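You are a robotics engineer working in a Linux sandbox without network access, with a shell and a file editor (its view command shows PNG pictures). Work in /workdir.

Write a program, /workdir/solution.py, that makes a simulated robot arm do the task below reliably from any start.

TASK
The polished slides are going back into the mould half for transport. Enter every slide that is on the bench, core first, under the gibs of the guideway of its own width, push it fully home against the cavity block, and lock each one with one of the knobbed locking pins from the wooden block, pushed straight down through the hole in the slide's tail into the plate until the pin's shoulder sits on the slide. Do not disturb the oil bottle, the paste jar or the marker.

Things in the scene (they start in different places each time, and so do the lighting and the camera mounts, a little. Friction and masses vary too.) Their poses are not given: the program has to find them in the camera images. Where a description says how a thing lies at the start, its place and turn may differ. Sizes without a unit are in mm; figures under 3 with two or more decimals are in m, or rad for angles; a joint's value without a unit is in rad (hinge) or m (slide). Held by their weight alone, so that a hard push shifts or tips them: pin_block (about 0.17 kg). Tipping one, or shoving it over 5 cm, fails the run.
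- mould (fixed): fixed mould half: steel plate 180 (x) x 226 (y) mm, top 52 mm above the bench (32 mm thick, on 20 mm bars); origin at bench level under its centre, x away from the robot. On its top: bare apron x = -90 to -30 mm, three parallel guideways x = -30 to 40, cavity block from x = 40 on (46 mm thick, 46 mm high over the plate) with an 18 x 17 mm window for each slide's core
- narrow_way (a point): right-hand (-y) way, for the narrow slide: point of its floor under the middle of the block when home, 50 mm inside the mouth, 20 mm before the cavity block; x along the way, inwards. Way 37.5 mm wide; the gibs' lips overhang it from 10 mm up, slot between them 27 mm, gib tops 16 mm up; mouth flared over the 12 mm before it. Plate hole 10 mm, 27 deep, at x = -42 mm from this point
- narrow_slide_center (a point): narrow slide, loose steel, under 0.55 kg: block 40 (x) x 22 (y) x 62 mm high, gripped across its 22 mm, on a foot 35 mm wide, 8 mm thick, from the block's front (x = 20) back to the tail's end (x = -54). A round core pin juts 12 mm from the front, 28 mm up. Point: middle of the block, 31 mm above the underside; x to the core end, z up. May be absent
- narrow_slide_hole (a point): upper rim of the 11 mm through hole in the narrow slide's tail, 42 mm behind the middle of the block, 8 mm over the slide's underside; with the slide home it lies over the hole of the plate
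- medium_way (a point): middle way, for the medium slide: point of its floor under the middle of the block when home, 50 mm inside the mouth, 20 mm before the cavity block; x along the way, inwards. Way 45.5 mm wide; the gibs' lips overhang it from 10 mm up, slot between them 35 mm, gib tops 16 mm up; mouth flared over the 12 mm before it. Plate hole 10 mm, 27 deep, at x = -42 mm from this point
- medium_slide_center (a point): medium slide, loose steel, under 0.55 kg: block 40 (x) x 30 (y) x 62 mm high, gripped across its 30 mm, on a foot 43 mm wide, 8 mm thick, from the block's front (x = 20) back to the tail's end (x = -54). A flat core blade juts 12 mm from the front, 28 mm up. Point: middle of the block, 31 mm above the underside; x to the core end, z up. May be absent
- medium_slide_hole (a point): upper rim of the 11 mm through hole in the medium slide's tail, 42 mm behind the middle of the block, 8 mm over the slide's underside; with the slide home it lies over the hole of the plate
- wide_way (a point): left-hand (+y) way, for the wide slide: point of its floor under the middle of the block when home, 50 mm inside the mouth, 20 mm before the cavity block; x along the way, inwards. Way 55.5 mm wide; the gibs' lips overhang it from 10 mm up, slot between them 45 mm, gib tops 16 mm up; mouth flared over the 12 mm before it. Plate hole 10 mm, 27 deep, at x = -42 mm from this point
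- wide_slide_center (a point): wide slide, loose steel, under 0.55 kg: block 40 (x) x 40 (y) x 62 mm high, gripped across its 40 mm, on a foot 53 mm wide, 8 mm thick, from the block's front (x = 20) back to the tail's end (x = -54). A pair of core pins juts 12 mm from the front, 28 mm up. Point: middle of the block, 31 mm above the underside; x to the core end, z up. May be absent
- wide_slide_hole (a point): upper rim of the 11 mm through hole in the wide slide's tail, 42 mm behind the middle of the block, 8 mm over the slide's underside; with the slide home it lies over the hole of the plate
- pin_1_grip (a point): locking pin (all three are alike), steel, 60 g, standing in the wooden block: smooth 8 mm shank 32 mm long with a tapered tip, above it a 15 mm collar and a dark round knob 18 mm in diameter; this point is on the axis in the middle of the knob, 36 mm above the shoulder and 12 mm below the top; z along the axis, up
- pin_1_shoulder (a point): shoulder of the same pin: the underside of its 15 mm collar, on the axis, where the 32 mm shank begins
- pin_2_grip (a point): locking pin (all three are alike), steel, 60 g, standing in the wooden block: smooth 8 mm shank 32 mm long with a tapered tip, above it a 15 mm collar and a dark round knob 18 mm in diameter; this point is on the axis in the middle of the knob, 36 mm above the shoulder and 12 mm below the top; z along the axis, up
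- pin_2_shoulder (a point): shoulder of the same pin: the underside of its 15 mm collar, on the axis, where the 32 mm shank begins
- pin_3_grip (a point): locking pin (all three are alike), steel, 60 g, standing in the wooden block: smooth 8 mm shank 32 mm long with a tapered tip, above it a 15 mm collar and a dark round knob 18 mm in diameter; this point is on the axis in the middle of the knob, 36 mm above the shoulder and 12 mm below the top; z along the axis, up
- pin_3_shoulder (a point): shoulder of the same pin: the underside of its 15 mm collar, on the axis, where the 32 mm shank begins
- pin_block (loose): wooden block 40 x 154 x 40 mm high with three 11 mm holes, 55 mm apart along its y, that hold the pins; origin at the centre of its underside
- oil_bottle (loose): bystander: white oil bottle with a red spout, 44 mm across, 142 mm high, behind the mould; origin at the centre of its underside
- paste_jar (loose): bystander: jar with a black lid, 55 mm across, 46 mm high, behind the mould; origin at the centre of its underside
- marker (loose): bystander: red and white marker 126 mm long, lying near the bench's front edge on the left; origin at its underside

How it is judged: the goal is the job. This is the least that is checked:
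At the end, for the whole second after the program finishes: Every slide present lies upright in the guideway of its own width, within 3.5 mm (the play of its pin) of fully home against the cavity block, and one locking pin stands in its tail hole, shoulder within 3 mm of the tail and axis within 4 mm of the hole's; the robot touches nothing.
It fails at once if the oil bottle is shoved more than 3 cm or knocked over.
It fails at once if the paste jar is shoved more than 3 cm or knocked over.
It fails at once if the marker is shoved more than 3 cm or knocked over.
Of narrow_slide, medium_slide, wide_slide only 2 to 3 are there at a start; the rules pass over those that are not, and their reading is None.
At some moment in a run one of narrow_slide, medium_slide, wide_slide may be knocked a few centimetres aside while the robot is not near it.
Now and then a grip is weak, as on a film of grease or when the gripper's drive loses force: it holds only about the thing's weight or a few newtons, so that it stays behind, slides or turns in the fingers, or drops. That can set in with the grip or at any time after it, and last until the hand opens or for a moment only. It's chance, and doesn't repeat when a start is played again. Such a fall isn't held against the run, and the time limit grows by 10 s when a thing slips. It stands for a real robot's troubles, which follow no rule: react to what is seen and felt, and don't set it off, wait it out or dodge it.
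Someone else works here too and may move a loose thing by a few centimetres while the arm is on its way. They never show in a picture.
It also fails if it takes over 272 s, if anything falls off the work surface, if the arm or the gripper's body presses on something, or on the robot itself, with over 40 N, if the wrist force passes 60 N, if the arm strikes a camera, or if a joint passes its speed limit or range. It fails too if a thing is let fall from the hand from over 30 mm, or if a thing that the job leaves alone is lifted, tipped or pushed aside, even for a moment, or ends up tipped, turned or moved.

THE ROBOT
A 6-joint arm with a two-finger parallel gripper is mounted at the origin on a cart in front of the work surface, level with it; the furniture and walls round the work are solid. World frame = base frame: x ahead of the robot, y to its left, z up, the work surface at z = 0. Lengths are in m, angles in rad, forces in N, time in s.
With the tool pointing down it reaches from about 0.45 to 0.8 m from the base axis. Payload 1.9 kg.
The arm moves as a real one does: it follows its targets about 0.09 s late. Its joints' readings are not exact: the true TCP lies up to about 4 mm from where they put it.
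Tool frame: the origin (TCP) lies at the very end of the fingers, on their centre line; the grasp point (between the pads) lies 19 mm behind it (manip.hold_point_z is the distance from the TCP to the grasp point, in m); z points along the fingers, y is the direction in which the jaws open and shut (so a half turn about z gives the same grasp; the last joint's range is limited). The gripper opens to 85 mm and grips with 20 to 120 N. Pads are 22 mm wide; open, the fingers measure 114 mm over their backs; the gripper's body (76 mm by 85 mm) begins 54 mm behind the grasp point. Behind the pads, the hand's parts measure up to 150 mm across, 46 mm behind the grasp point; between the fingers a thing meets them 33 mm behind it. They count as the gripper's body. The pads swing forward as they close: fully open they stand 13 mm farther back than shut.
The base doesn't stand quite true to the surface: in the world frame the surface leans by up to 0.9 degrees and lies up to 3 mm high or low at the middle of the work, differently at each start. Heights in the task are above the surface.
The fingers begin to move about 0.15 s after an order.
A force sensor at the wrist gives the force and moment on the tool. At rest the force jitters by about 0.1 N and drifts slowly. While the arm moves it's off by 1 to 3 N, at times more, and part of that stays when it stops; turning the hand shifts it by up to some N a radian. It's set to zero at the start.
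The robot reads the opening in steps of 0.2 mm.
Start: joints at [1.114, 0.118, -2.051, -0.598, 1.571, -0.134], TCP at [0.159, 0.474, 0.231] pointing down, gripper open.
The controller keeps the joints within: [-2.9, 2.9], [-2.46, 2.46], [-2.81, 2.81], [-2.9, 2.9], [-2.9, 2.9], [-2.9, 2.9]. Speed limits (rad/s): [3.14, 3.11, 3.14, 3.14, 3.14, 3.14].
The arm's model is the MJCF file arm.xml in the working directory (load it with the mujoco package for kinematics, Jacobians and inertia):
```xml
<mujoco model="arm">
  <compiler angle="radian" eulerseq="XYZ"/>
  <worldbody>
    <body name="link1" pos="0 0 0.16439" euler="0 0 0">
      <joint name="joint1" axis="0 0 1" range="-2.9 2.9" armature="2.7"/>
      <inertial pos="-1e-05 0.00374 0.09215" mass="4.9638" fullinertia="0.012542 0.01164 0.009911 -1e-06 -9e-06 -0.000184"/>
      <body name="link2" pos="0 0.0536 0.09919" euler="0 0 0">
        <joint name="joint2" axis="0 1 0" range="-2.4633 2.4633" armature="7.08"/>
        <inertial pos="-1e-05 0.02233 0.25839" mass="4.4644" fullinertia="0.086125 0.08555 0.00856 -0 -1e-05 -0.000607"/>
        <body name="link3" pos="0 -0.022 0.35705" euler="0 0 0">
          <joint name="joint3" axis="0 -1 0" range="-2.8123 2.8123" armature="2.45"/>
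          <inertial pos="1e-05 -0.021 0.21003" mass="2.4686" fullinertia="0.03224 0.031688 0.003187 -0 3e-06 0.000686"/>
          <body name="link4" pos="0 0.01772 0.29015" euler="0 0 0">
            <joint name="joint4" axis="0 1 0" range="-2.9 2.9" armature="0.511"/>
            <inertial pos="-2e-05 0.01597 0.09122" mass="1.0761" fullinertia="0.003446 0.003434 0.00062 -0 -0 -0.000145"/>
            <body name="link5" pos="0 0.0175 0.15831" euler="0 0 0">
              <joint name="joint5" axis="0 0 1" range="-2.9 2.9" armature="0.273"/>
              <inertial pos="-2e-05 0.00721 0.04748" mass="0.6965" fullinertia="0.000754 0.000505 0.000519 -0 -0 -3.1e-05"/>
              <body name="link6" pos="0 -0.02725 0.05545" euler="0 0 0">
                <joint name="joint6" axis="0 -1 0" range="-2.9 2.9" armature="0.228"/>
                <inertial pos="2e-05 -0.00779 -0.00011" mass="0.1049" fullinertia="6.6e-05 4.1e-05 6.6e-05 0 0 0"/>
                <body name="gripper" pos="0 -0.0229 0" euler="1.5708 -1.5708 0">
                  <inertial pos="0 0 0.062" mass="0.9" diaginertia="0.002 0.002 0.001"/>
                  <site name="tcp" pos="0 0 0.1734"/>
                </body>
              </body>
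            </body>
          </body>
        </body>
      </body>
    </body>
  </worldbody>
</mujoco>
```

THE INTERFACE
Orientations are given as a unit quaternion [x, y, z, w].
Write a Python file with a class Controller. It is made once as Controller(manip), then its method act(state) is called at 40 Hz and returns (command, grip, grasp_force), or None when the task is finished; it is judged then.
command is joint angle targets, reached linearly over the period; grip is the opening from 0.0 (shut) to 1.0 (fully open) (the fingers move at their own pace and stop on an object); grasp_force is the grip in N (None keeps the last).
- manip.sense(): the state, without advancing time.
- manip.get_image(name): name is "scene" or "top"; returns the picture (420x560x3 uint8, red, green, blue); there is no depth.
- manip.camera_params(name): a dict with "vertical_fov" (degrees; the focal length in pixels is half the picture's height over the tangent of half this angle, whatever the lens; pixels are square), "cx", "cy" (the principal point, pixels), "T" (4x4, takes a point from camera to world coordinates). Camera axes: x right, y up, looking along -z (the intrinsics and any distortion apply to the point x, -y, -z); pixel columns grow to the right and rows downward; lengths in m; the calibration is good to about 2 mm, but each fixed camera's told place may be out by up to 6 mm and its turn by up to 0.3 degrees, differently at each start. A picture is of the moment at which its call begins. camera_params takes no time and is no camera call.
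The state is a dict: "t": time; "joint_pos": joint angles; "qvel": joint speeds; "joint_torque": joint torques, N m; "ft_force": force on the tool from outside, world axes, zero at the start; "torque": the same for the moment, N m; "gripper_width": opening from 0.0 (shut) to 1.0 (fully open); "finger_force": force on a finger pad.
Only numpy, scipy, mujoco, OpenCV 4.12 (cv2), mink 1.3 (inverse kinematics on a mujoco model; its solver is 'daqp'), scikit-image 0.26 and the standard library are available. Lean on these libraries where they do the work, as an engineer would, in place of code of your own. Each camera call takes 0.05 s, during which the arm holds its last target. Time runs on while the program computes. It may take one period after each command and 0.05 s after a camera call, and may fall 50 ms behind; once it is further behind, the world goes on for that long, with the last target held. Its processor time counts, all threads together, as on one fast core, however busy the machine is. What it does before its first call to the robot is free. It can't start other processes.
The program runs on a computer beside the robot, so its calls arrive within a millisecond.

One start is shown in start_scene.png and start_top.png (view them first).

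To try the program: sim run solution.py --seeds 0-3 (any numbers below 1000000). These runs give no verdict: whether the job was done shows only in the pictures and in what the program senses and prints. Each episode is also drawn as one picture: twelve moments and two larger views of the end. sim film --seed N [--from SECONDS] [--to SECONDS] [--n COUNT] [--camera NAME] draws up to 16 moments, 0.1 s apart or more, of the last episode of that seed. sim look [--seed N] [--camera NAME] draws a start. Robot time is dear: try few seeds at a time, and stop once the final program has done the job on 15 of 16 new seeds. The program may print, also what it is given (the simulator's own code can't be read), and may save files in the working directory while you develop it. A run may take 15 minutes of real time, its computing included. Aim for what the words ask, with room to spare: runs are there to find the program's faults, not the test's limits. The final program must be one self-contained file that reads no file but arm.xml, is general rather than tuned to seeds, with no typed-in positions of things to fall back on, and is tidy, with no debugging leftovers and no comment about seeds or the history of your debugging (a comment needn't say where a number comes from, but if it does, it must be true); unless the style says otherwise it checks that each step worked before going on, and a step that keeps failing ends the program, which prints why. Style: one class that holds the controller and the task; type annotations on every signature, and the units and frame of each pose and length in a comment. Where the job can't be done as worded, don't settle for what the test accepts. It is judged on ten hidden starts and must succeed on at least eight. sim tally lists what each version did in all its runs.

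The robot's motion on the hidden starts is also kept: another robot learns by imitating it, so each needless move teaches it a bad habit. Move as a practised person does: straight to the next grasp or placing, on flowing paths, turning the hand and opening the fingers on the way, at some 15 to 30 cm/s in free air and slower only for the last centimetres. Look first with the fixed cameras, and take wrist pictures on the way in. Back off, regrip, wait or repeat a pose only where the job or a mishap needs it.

View /workdir/start_scene.png

View /workdir/start_top.png

```bash
cd /workdir; ls -la; cat arm.xml; sim --help; sim run --help; sim look --help; sim film --help; nproc; python -V
```

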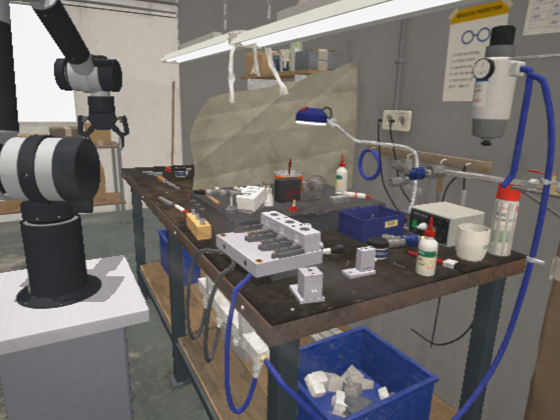

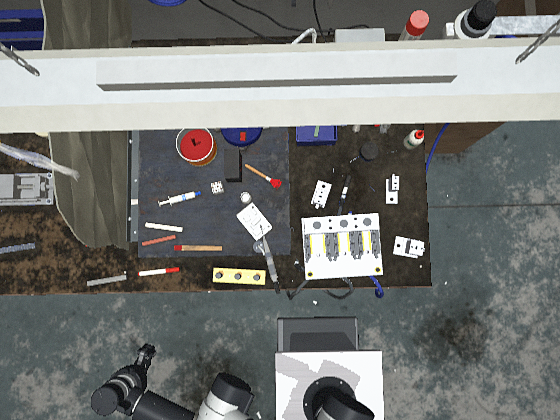

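```text
total 728
drwxr-xr-x  3 agent agent   4096 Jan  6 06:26 .
drwxr-xr-x 23 root  root    4096 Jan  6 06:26 ..
-rw-r--r--  1 agent agent   2075 Jan  1  1970 arm.xml
drwxr-xr-x  2 agent agent   4096 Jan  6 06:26 pics
-rw-r--r--  1 agent agent 305206 Jan  1  1970 start_scene.png
-rw-r--r--  1 agent agent 419612 Jan  1  1970 start_top.png
<mujoco model="arm">
  <compiler angle="radian" eulerseq="XYZ"/>
  <worldbody>
    <body name="link1" pos="0 0 0.16439" euler="0 0 0">
      <joint name="joint1" axis="0 0 1" range="-2.9 2.9" armature="2.7"/>
      <inertial pos="-1e-05 0.00374 0.09215" mass="4.9638" fullinertia="0.012542 0.01164 0.009911 -1e-06 -9e-06 -0.000184"/>
      <body name="link2" pos="0 0.0536 0.09919" euler="0 0 0">
        <joint name="joint2" axis="0 1 0" range="-2.4633 2.4633" armature="7.08"/>
        <inertial pos="-1e-05 0.02233 0.25839" mass="4.4644" fullinertia="0.086125 0.08555 0.00856 -0 -1e-05 -0.000607"/>
        <body name="link3" pos="0 -0.022 0.35705" euler="0 0 0">
          <joint name="joint3" axis="0 -1 0" range="-2.8123 2.8123" armature="2.45"/>
          <inertial pos="1e-05 -0.021 0.21003" mass="2.4686" fullinertia="0.03224 0.031688 0.003187 -0 3e-06 0.000686"/>
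          <body name="link4" pos="0 0.01772 0.29015" euler="0 0 0">
            <joint name="joint4" axis="0 1 0" range="-2.9 2.9" armature="0.511"/>
            <inertial pos="-2e-05 0.01597 0.09122" mass="1.0761" fullinertia="0.003446 0.003434 0.00062 -0 -0 -0.000145"/>
            <body name="link5" pos="0 0.0175 0.15831" euler="0 0 0">
              <joint name="joint5" axis="0 0 1" range="-2.9 2.9" armature="0.273"/>
              <inertial pos="-2e-05 0.00721 0.04748" mass="0.6965" fullinertia="0.000754 0.000505 0.000519 -0 -0 -3.1e-05"/>
              <body name="link6" pos="0 -0.02725 0.05545" euler="0 0 0">
                <joint name="joint6" axis="0 -1 0" range="-2.9 2.9" armature="0.228"/>
                <inertial pos="2e-05 -0.00779 -0.00011" mass="0.1049" fullinertia="6.6e-05 4.1e-05 6.6e-05 0 0 0"/>
                <body name="gripper" pos="0 -0.0229 0" euler="1.5708 -1.5708 0">
                  <inertial pos="0 0 0.062" mass="0.9" diaginertia="0.002 0.002 0.001"/>
                  <site name="tcp" pos="0 0 0.1734"/>
                </body>
              </body>
            </body>
          </body>
        </body>
      </body>
    </body>
  </worldbody>
</mujoco>usage: sim [-h] {run,look,film,tally} ...

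positional arguments:
  {run,look,film,tally}

options:
  -h, --help            show this help message and exit
usage: sim run [-h] [--seeds SEEDS] [--film] program

positional arguments:
  program

options:
  -h, --help     show this help message and exit
  --seeds SEEDS
  --film
usage: sim look [-h] [--seed SEED] [--camera CAMERA]

options:
  -h, --help       show this help message and exit
  --seed SEED
  --camera CAMERA
usage: sim film [-h] [--seed SEED] [--from START] [--to STOP] [--n N]
                [--camera CAMERA]

options:
  -h, --help       show this help message and exit
  --seed SEED
  --from START
  --to STOP
  --n N
  --camera CAMERA
4
Python 3.13.15
```

```bash
cd /workdir; mkdir -p dev data; cat > dev/probe.py <<'E'
import numpy as np, pickle, time, os
class Controller:
    def __init__(s, manip):
        s.m=manip
        print([a for a in dir(manip) if not a.startswith('_')], manip.hold_point_z)
        d={}
        for n in ('scene','top'):
            d[n]=[manip.get_image(n) for _ in range(3)]; d[n+'_p']=manip.camera_params(n); print(d[n+'_p'])
        d['state']=manip.sense(); print(d['state'])
        k=len(os.listdir('/workdir/data'))
        pickle.dump(d,open('/workdir/data/p%d.pkl'%k,'wb'))
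    def act(s,st): return None
E
sim run dev/probe.py --seeds 0; ls data pics; sim look --seed 1; sim tally
```

```text
seed 0: ran (1.6 s)
  peaks (forces smoothed over 0.04 s; joint_speed as a share of its limit): {'wrist_N': 0.02, 'joint_speed': 0.0}
  printed:
    ['IKError', 'camera_params', 'get_image', 'hold_point_z', 'sense'] 0.0187
    {'vertical_fov': 54.790471339177074, 'cx': 280.96695365660906, 'cy': 207.61703070051024, 'T': array([[ 0.8782092 ,  0.14018325, -0.45727153,  0.01521892],
           [-0.47695682,  0.18571314, -0.85908255, -0.93854583],
           [-0.03550765,  0.97255297,  0.22995635,  0.35666303],
           [ 0.        ,  0.        ,  0.        ,  1.        ]])}
    {'vertical_fov': 46.56795262810658, 'cx': 286.5146903357207, 'cy': 210.92083701945066, 'T': array([[ 0.00264825,  0.99251604, -0.12208557,  0.41941293],
           [-0.99997556,  0.00183836, -0.00674593,  0.11869056],
           [-0.006471  ,  0.12210046,  0.99249665,  1.46853537],
           [ 0.        ,  0.        ,  0.        ,  1.        ]])}
    {'t': 0.3, 'joint_pos': array([ 1.11400317,  0.11820813, -2.05139115, -0.59755069,  1.57079028,
           -0.13400495]), 'qvel': array([-0.00025984,  0.00018138,  0.00042928, -0.000567  , -0.00024792,
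            0.00048956]), 'joint_torque': array([-3.79420023e-02, -2.74571548e+01,  1.50549756e+01, -4.40397593e+00,
           -2.94108609e-03,  3.40935809e-03]), 'ft_force': array([-0.0553572 , -0.00163566, -0.02952886]), 'torque': array([ 0.01391194, -0.0024286 , -0.00020456]), 'finger_force': 0.0, 'gripper_width': 1.0006908665105385}
1 run
data:
p0.pkl

pics:
picture: /workdir/pics/look_1.png
version 1, dev/probe.py: 1 runs, on seeds 0; peak wrist force 0 N, highest fall 0 mm, largest shift of a thing to be left alone 0 mm
The program as it stands hasn't run.
```

```bash
cd /workdir; for s in 2 3 4 5 6 7; do sim look --seed $s --camera top; done; sim look --seed 2 --camera scene; ls -la pics; python -c "
import cv2,glob
for f in glob.glob('pics/*'): print(f,cv2.imread(f).shape)
import pickle
d=pickle.load(open('data/p0.pkl','rb'))
import numpy as np
for n in ('top','scene'):
  print(np.std(d[n][0].astype(float)-d[n][1]))
  cv2.imwrite('/tmp/%s.png'%n,cv2.resize(d[n][0][:,:,::-1],None,fx=2.5,fy=2.5,interpolation=cv2.INTER_CUBIC))
"
```

View /workdir/pics/look_1.png

View /tmp/top.png

View /tmp/scene.png

```text
picture: /workdir/pics/look_2.png
picture: /workdir/pics/look_3.png
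picture: /workdir/pics/look_4.png
picture: /workdir/pics/look_5.png
picture: /workdir/pics/look_6.png
picture: /workdir/pics/look_7.png
picture: /workdir/pics/look_8.png
total 3076
drwxr-xr-x 2 agent agent   4096 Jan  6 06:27 .
drwxr-xr-x 5 agent agent   4096 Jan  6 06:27 ..
-rw-r--r-- 1 agent agent 302175 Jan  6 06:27 look_1.png
-rw-r--r-- 1 agent agent 428284 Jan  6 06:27 look_2.png
-rw-r--r-- 1 agent agent 419646 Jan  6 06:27 look_3.png
-rw-r--r-- 1 agent agent 418956 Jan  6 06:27 look_4.png
-rw-r--r-- 1 agent agent 421540 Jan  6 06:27 look_5.png
-rw-r--r-- 1 agent agent 416465 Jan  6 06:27 look_6.png
-rw-r--r-- 1 agent agent 422101 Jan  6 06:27 look_7.png
-rw-r--r-- 1 agent agent 298251 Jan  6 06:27 look_8.png
pics/look_5.png (420, 560, 3)
pics/look_8.png (420, 560, 3)
pics/look_4.png (420, 560, 3)
pics/look_3.png (420, 560, 3)
pics/look_6.png (420, 560, 3)
pics/look_7.png (420, 560, 3)
pics/look_1.png (420, 560, 3)
pics/look_2.png (420, 560, 3)
3.7162683556634644
0.7105784558621991
```

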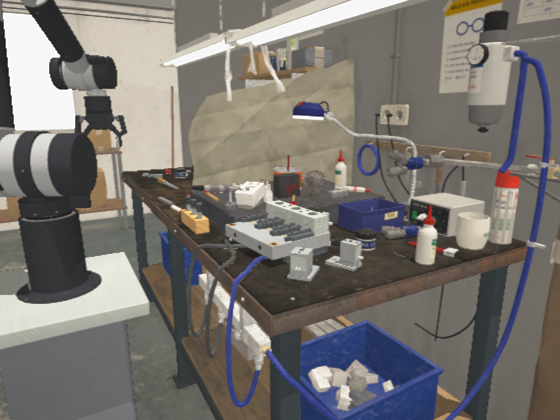

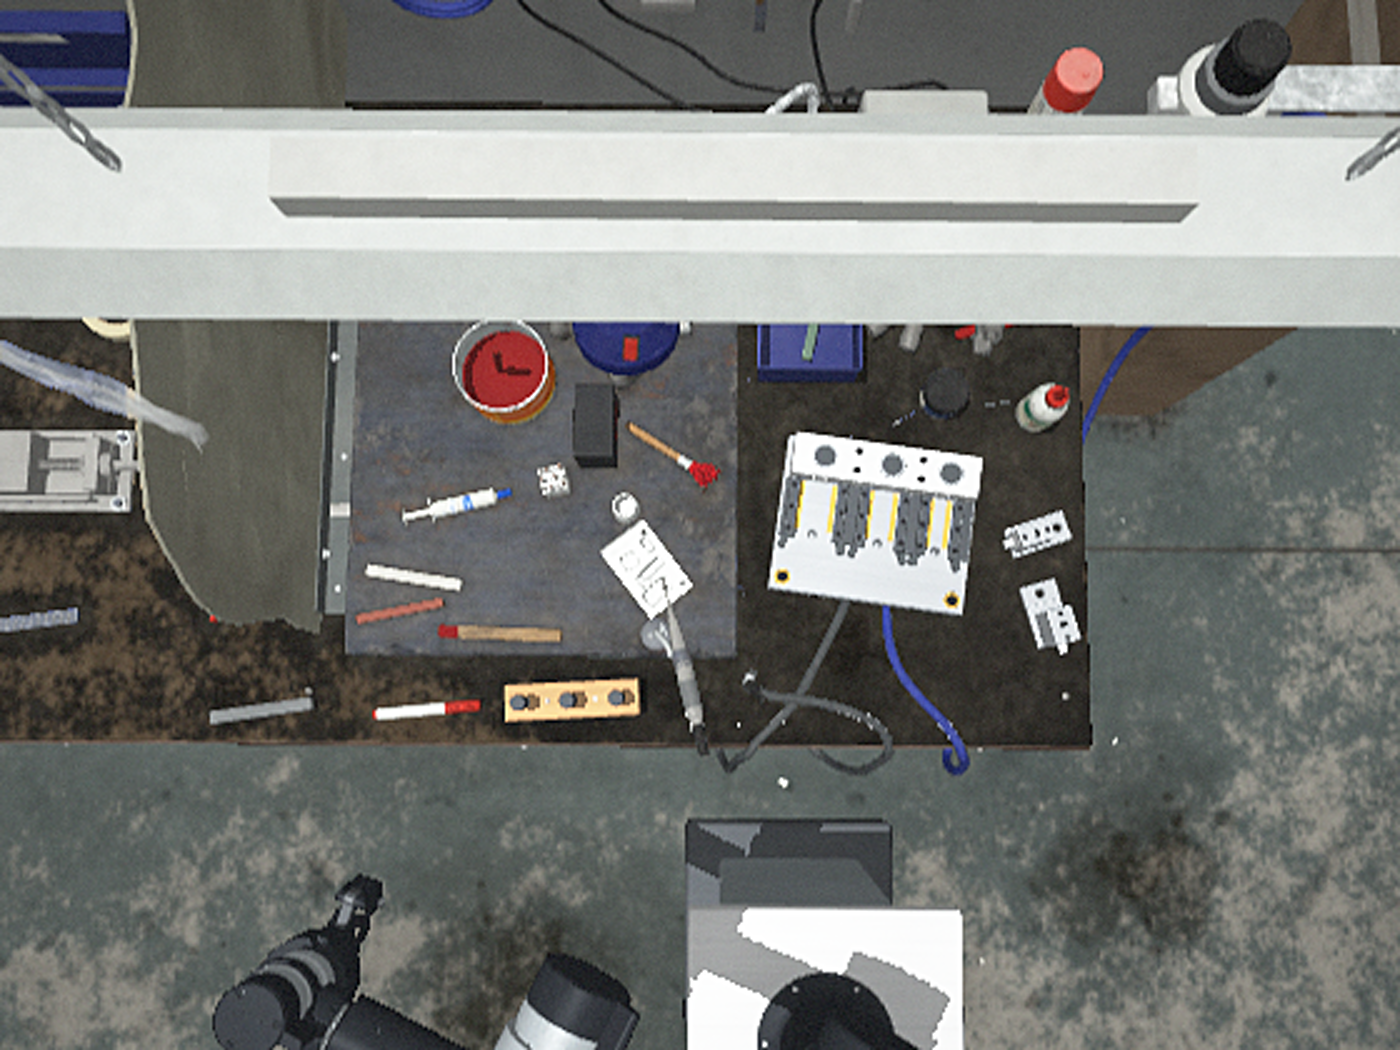

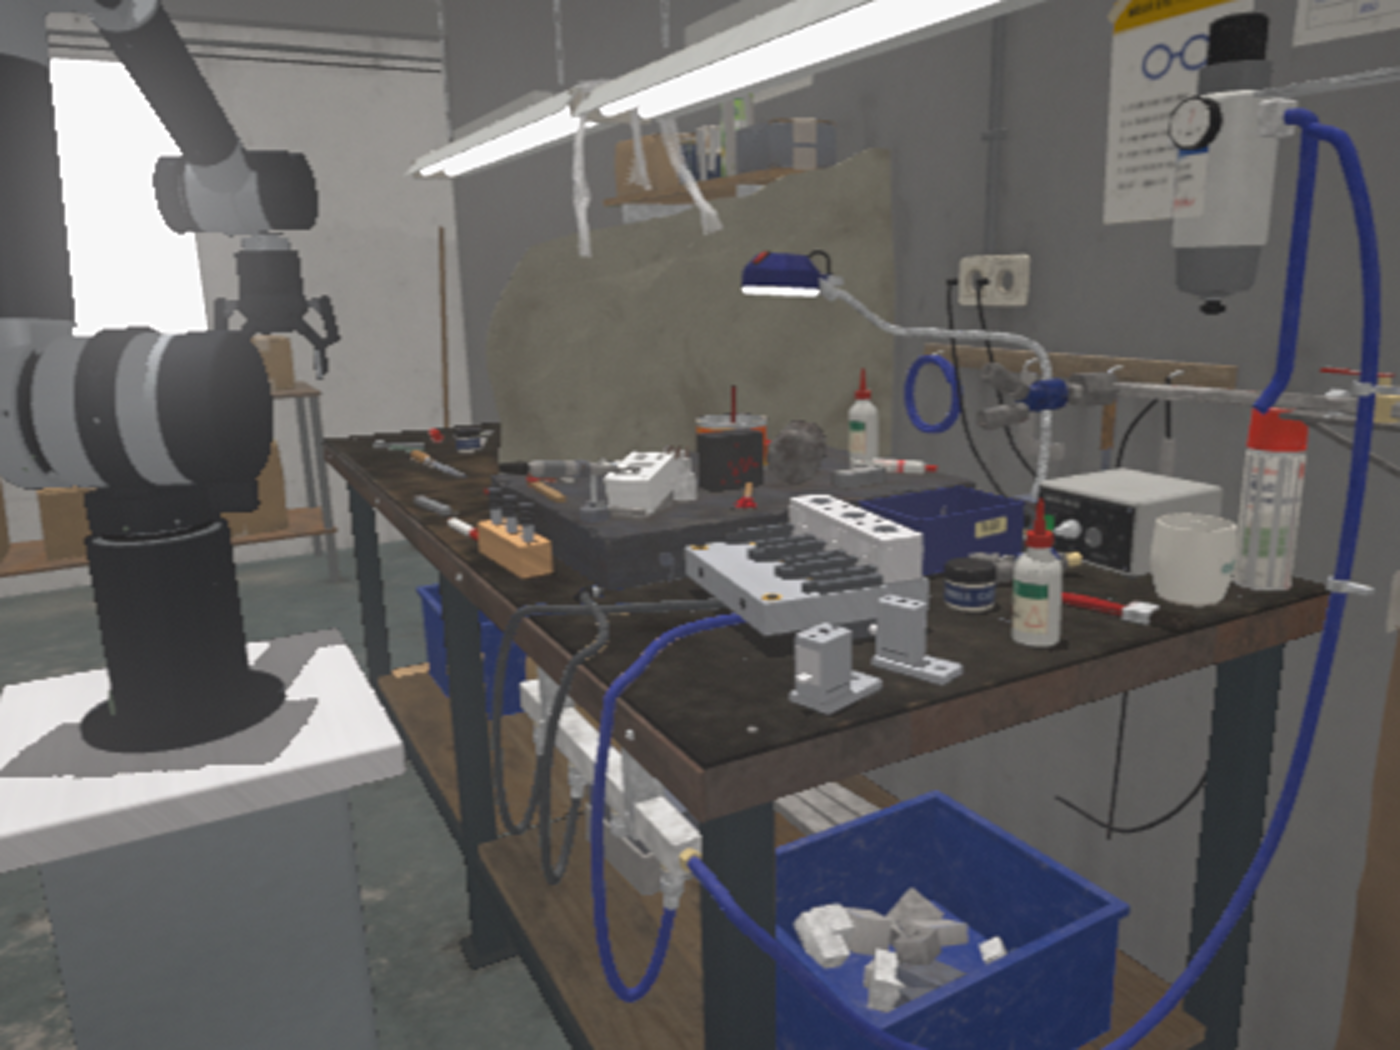

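```bash
cd /workdir; python -c "
import cv2,numpy as np
ims=[cv2.imread('pics/look_%d.png'%i) for i in range(2,8)]
ims=[cv2.resize(i[110:320,170:460],None,fx=2.4,fy=2.4,interpolation=cv2.INTER_CUBIC) for i in ims]
cv2.imwrite('/tmp/m.png',np.vstack([np.hstack(ims[i:i+2]) for i in (0,2,4)]))
import pickle
d=pickle.load(open('data/p0.pkl','rb'))
a=np.mean(d['top'],0).astype(np.uint8)[160:300,190:450,::-1]
b=np.mean(d['scene'],0).astype(np.uint8)[180:300,170:430,::-1]
cv2.imwrite('/tmp/z.png',np.vstack([cv2.resize(x,None,fx=6,fy=6,interpolation=cv2.INTER_NEAREST) for x in (a,b)]))
"
```

View /tmp/m.png

View /tmp/z.png

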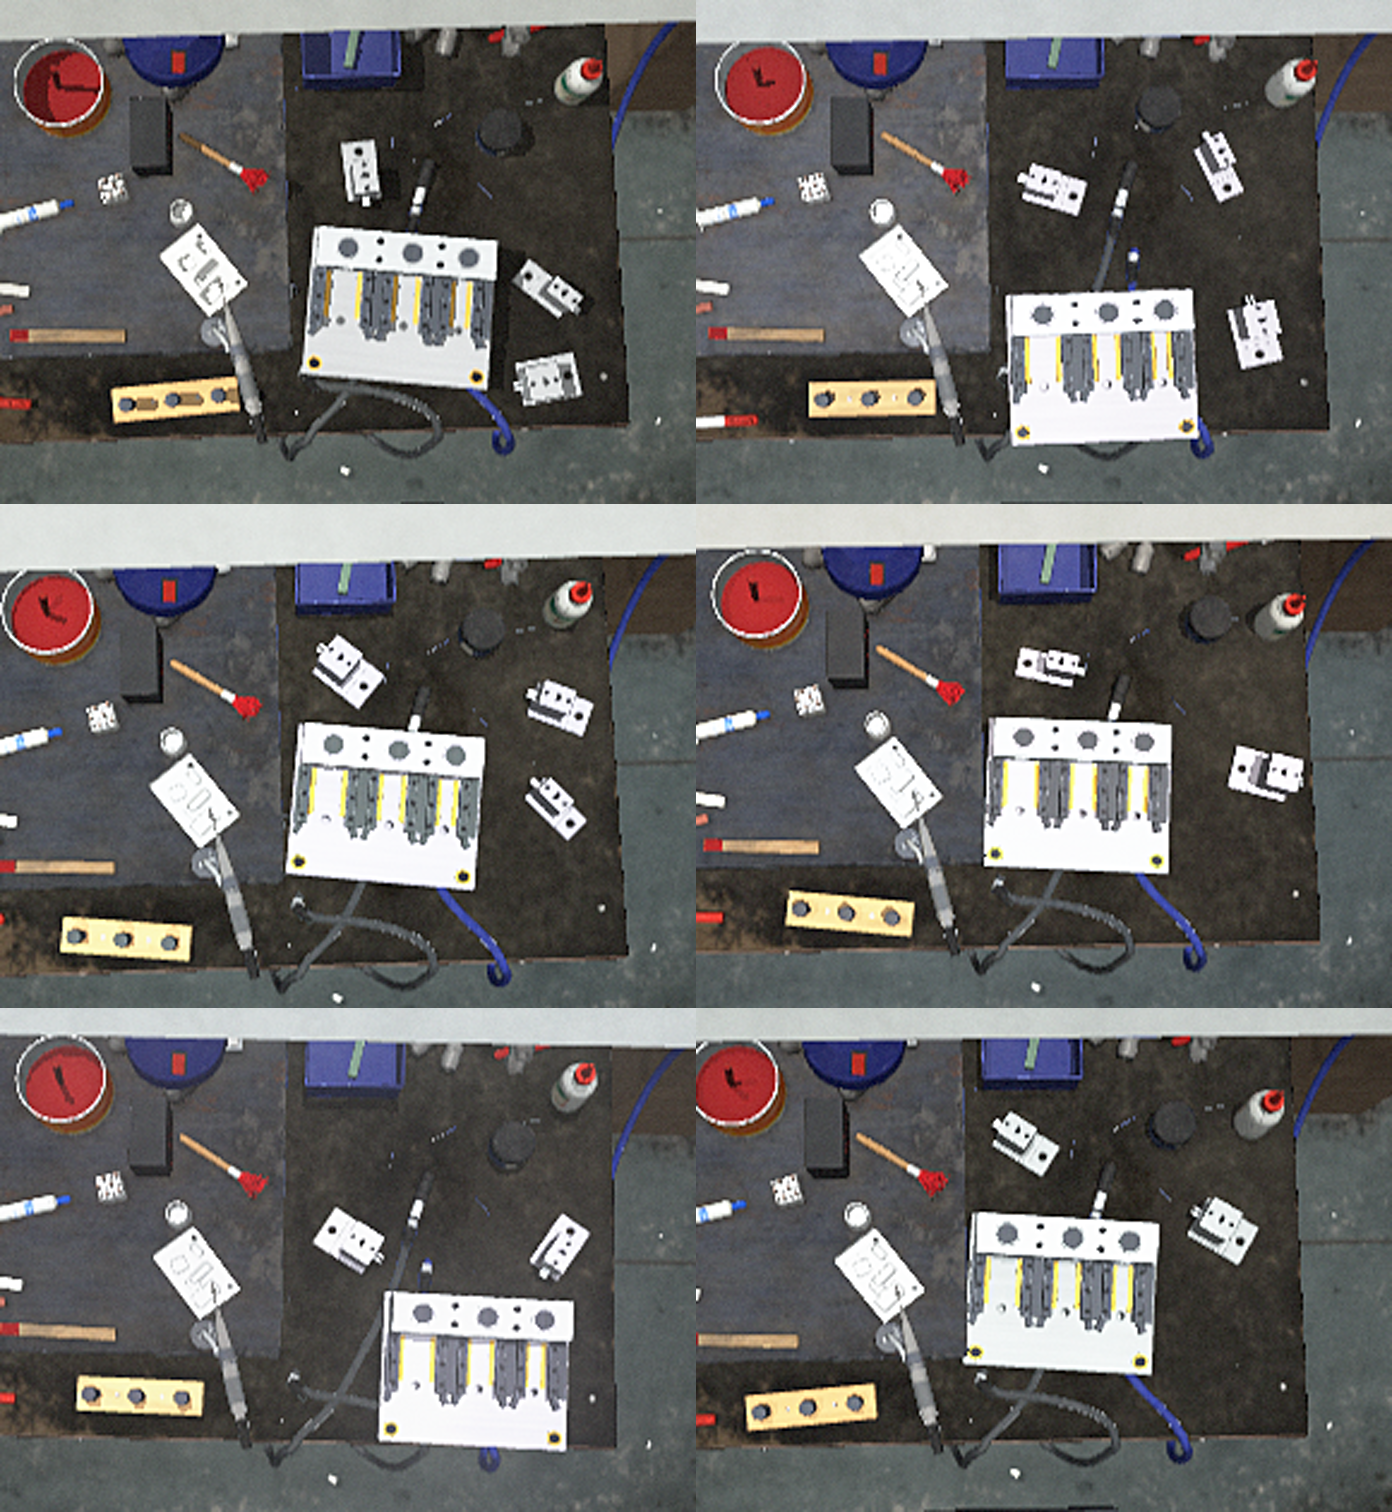

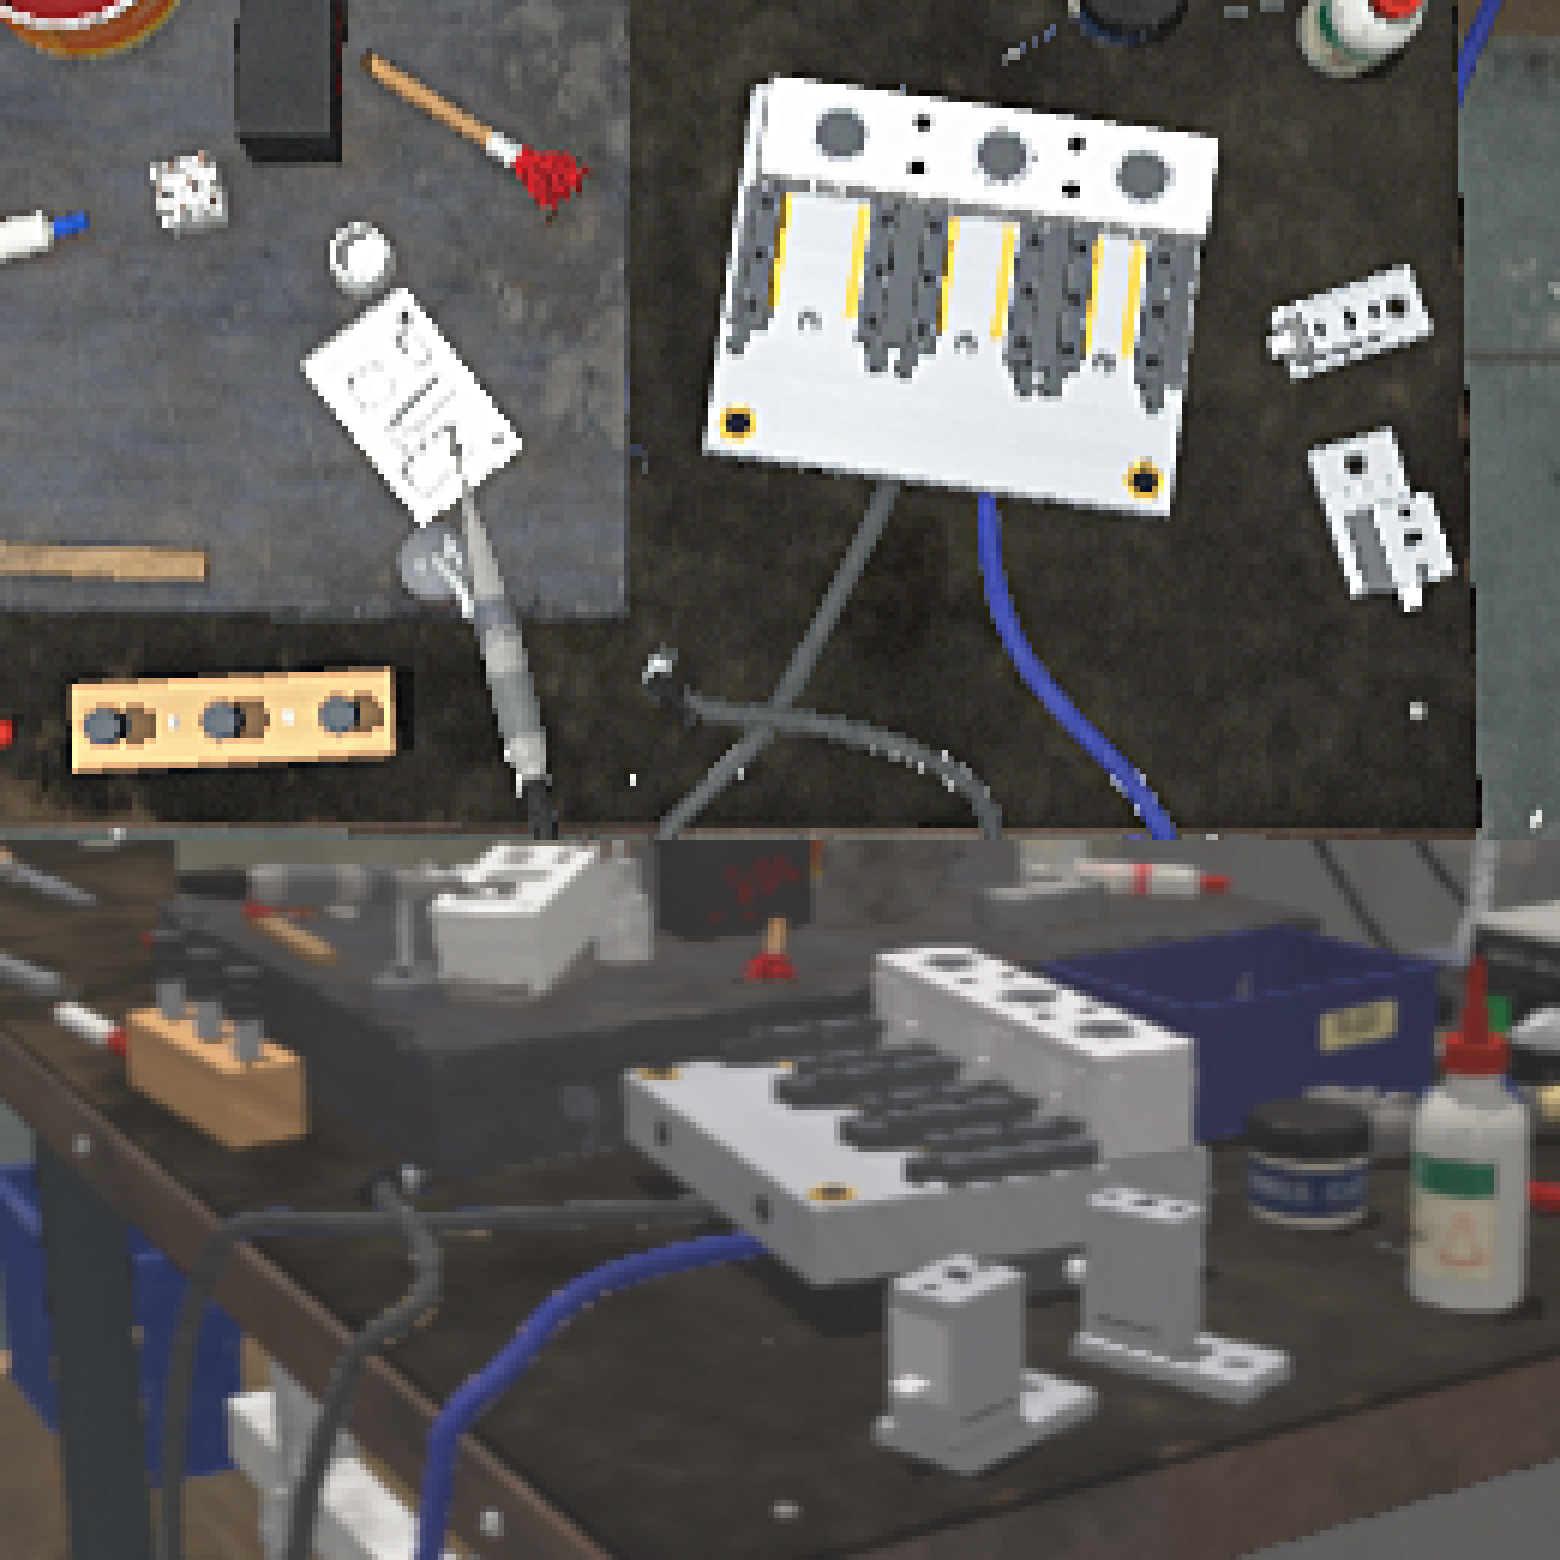

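```bash
cd /workdir; cat > dev/probe.py <<'E'
import numpy as np, pickle, time, os
class Controller:
    def __init__(s, manip):
        d={}
        for n in ('scene','top'):
            d[n]=[manip.get_image(n) for _ in range(2)]; d[n+'_p']=manip.camera_params(n)
        d['state']=manip.sense()
        k=len(os.listdir('/workdir/data'))
        pickle.dump(d,open('/workdir/data/p%d_%d.pkl'%(k,int(1e6*abs(d['top_p']['T'][0,3]))),'wb'))
        print(k,d['top_p']['vertical_fov'],d['top_p']['T'][:3,3],d['scene_p']['vertical_fov'],d['scene_p']['T'][:3,3])
    def act(s,st): return None
E
sim run dev/probe.py --seeds 1-11 | grep -v -e peaks -e printed; ls data
```

```text
seed 1: ran (1.5 s)
    1 46.56795262810658 [0.43696766 0.12146122 1.46298941] 54.790471339177074 [ 0.03588074 -0.91684469  0.37277518]
seed 2: ran (1.5 s)
    2 46.56795262810658 [0.40114794 0.0972332  1.48896073] 54.790471339177074 [ 0.009498   -0.93962495  0.3581575 ]
seed 3: ran (1.5 s)
    3 46.56795262810658 [0.39825209 0.10590651 1.48009556] 54.790471339177074 [ 0.01455096 -0.92574107  0.36022192]
seed 4: ran (1.5 s)
    4 46.56795262810658 [0.43385819 0.12232929 1.46214214] 54.790471339177074 [ 0.02997553 -0.91230538  0.39748022]
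seed 5: ran (1.5 s)
    6 46.56795262810658 [0.39583302 0.09947929 1.48698065] 54.790471339177074 [ 0.02212489 -0.91246847  0.3499633 ]
seed 6: ran (1.5 s)
    5 46.56795262810658 [0.41913716 0.09603832 1.49291997] 54.790471339177074 [ 0.0370453  -0.9086806   0.39351804]
seed 7: ran (1.5 s)
    7 46.56795262810658 [0.40987854 0.11142467 1.45828873] 54.790471339177074 [-0.00128337 -0.9331561   0.34418279]
seed 8: ran (1.5 s)
    8 46.56795262810658 [0.40201466 0.12695155 1.48038936] 54.790471339177074 [ 0.00226745 -0.91559058  0.38682053]
seed 9: ran (1.5 s)
    10 46.56795262810658 [0.4080002  0.12182004 1.48612699] 54.790471339177074 [ 0.01537451 -0.9013854   0.37357986]
seed 10: ran (1.5 s)
    9 46.56795262810658 [0.42325561 0.10643365 1.49480109] 54.790471339177074 [ 0.0056585  -0.91644173  0.3630459 ]
seed 11: ran (1.5 s)
    11 46.56795262810658 [0.38782988 0.12434174 1.45533459] 54.790471339177074 [ 2.07006160e-04 -9.09914825e-01  3.82487507e-01]
11 run
p0.pkl
p10_408000.pkl
p11_387829.pkl
p1_436967.pkl
p2_401147.pkl
p3_398252.pkl
p4_433858.pkl
p5_419137.pkl
p6_395833.pkl
p7_409878.pkl
p8_402014.pkl
p9_423255.pkl
```

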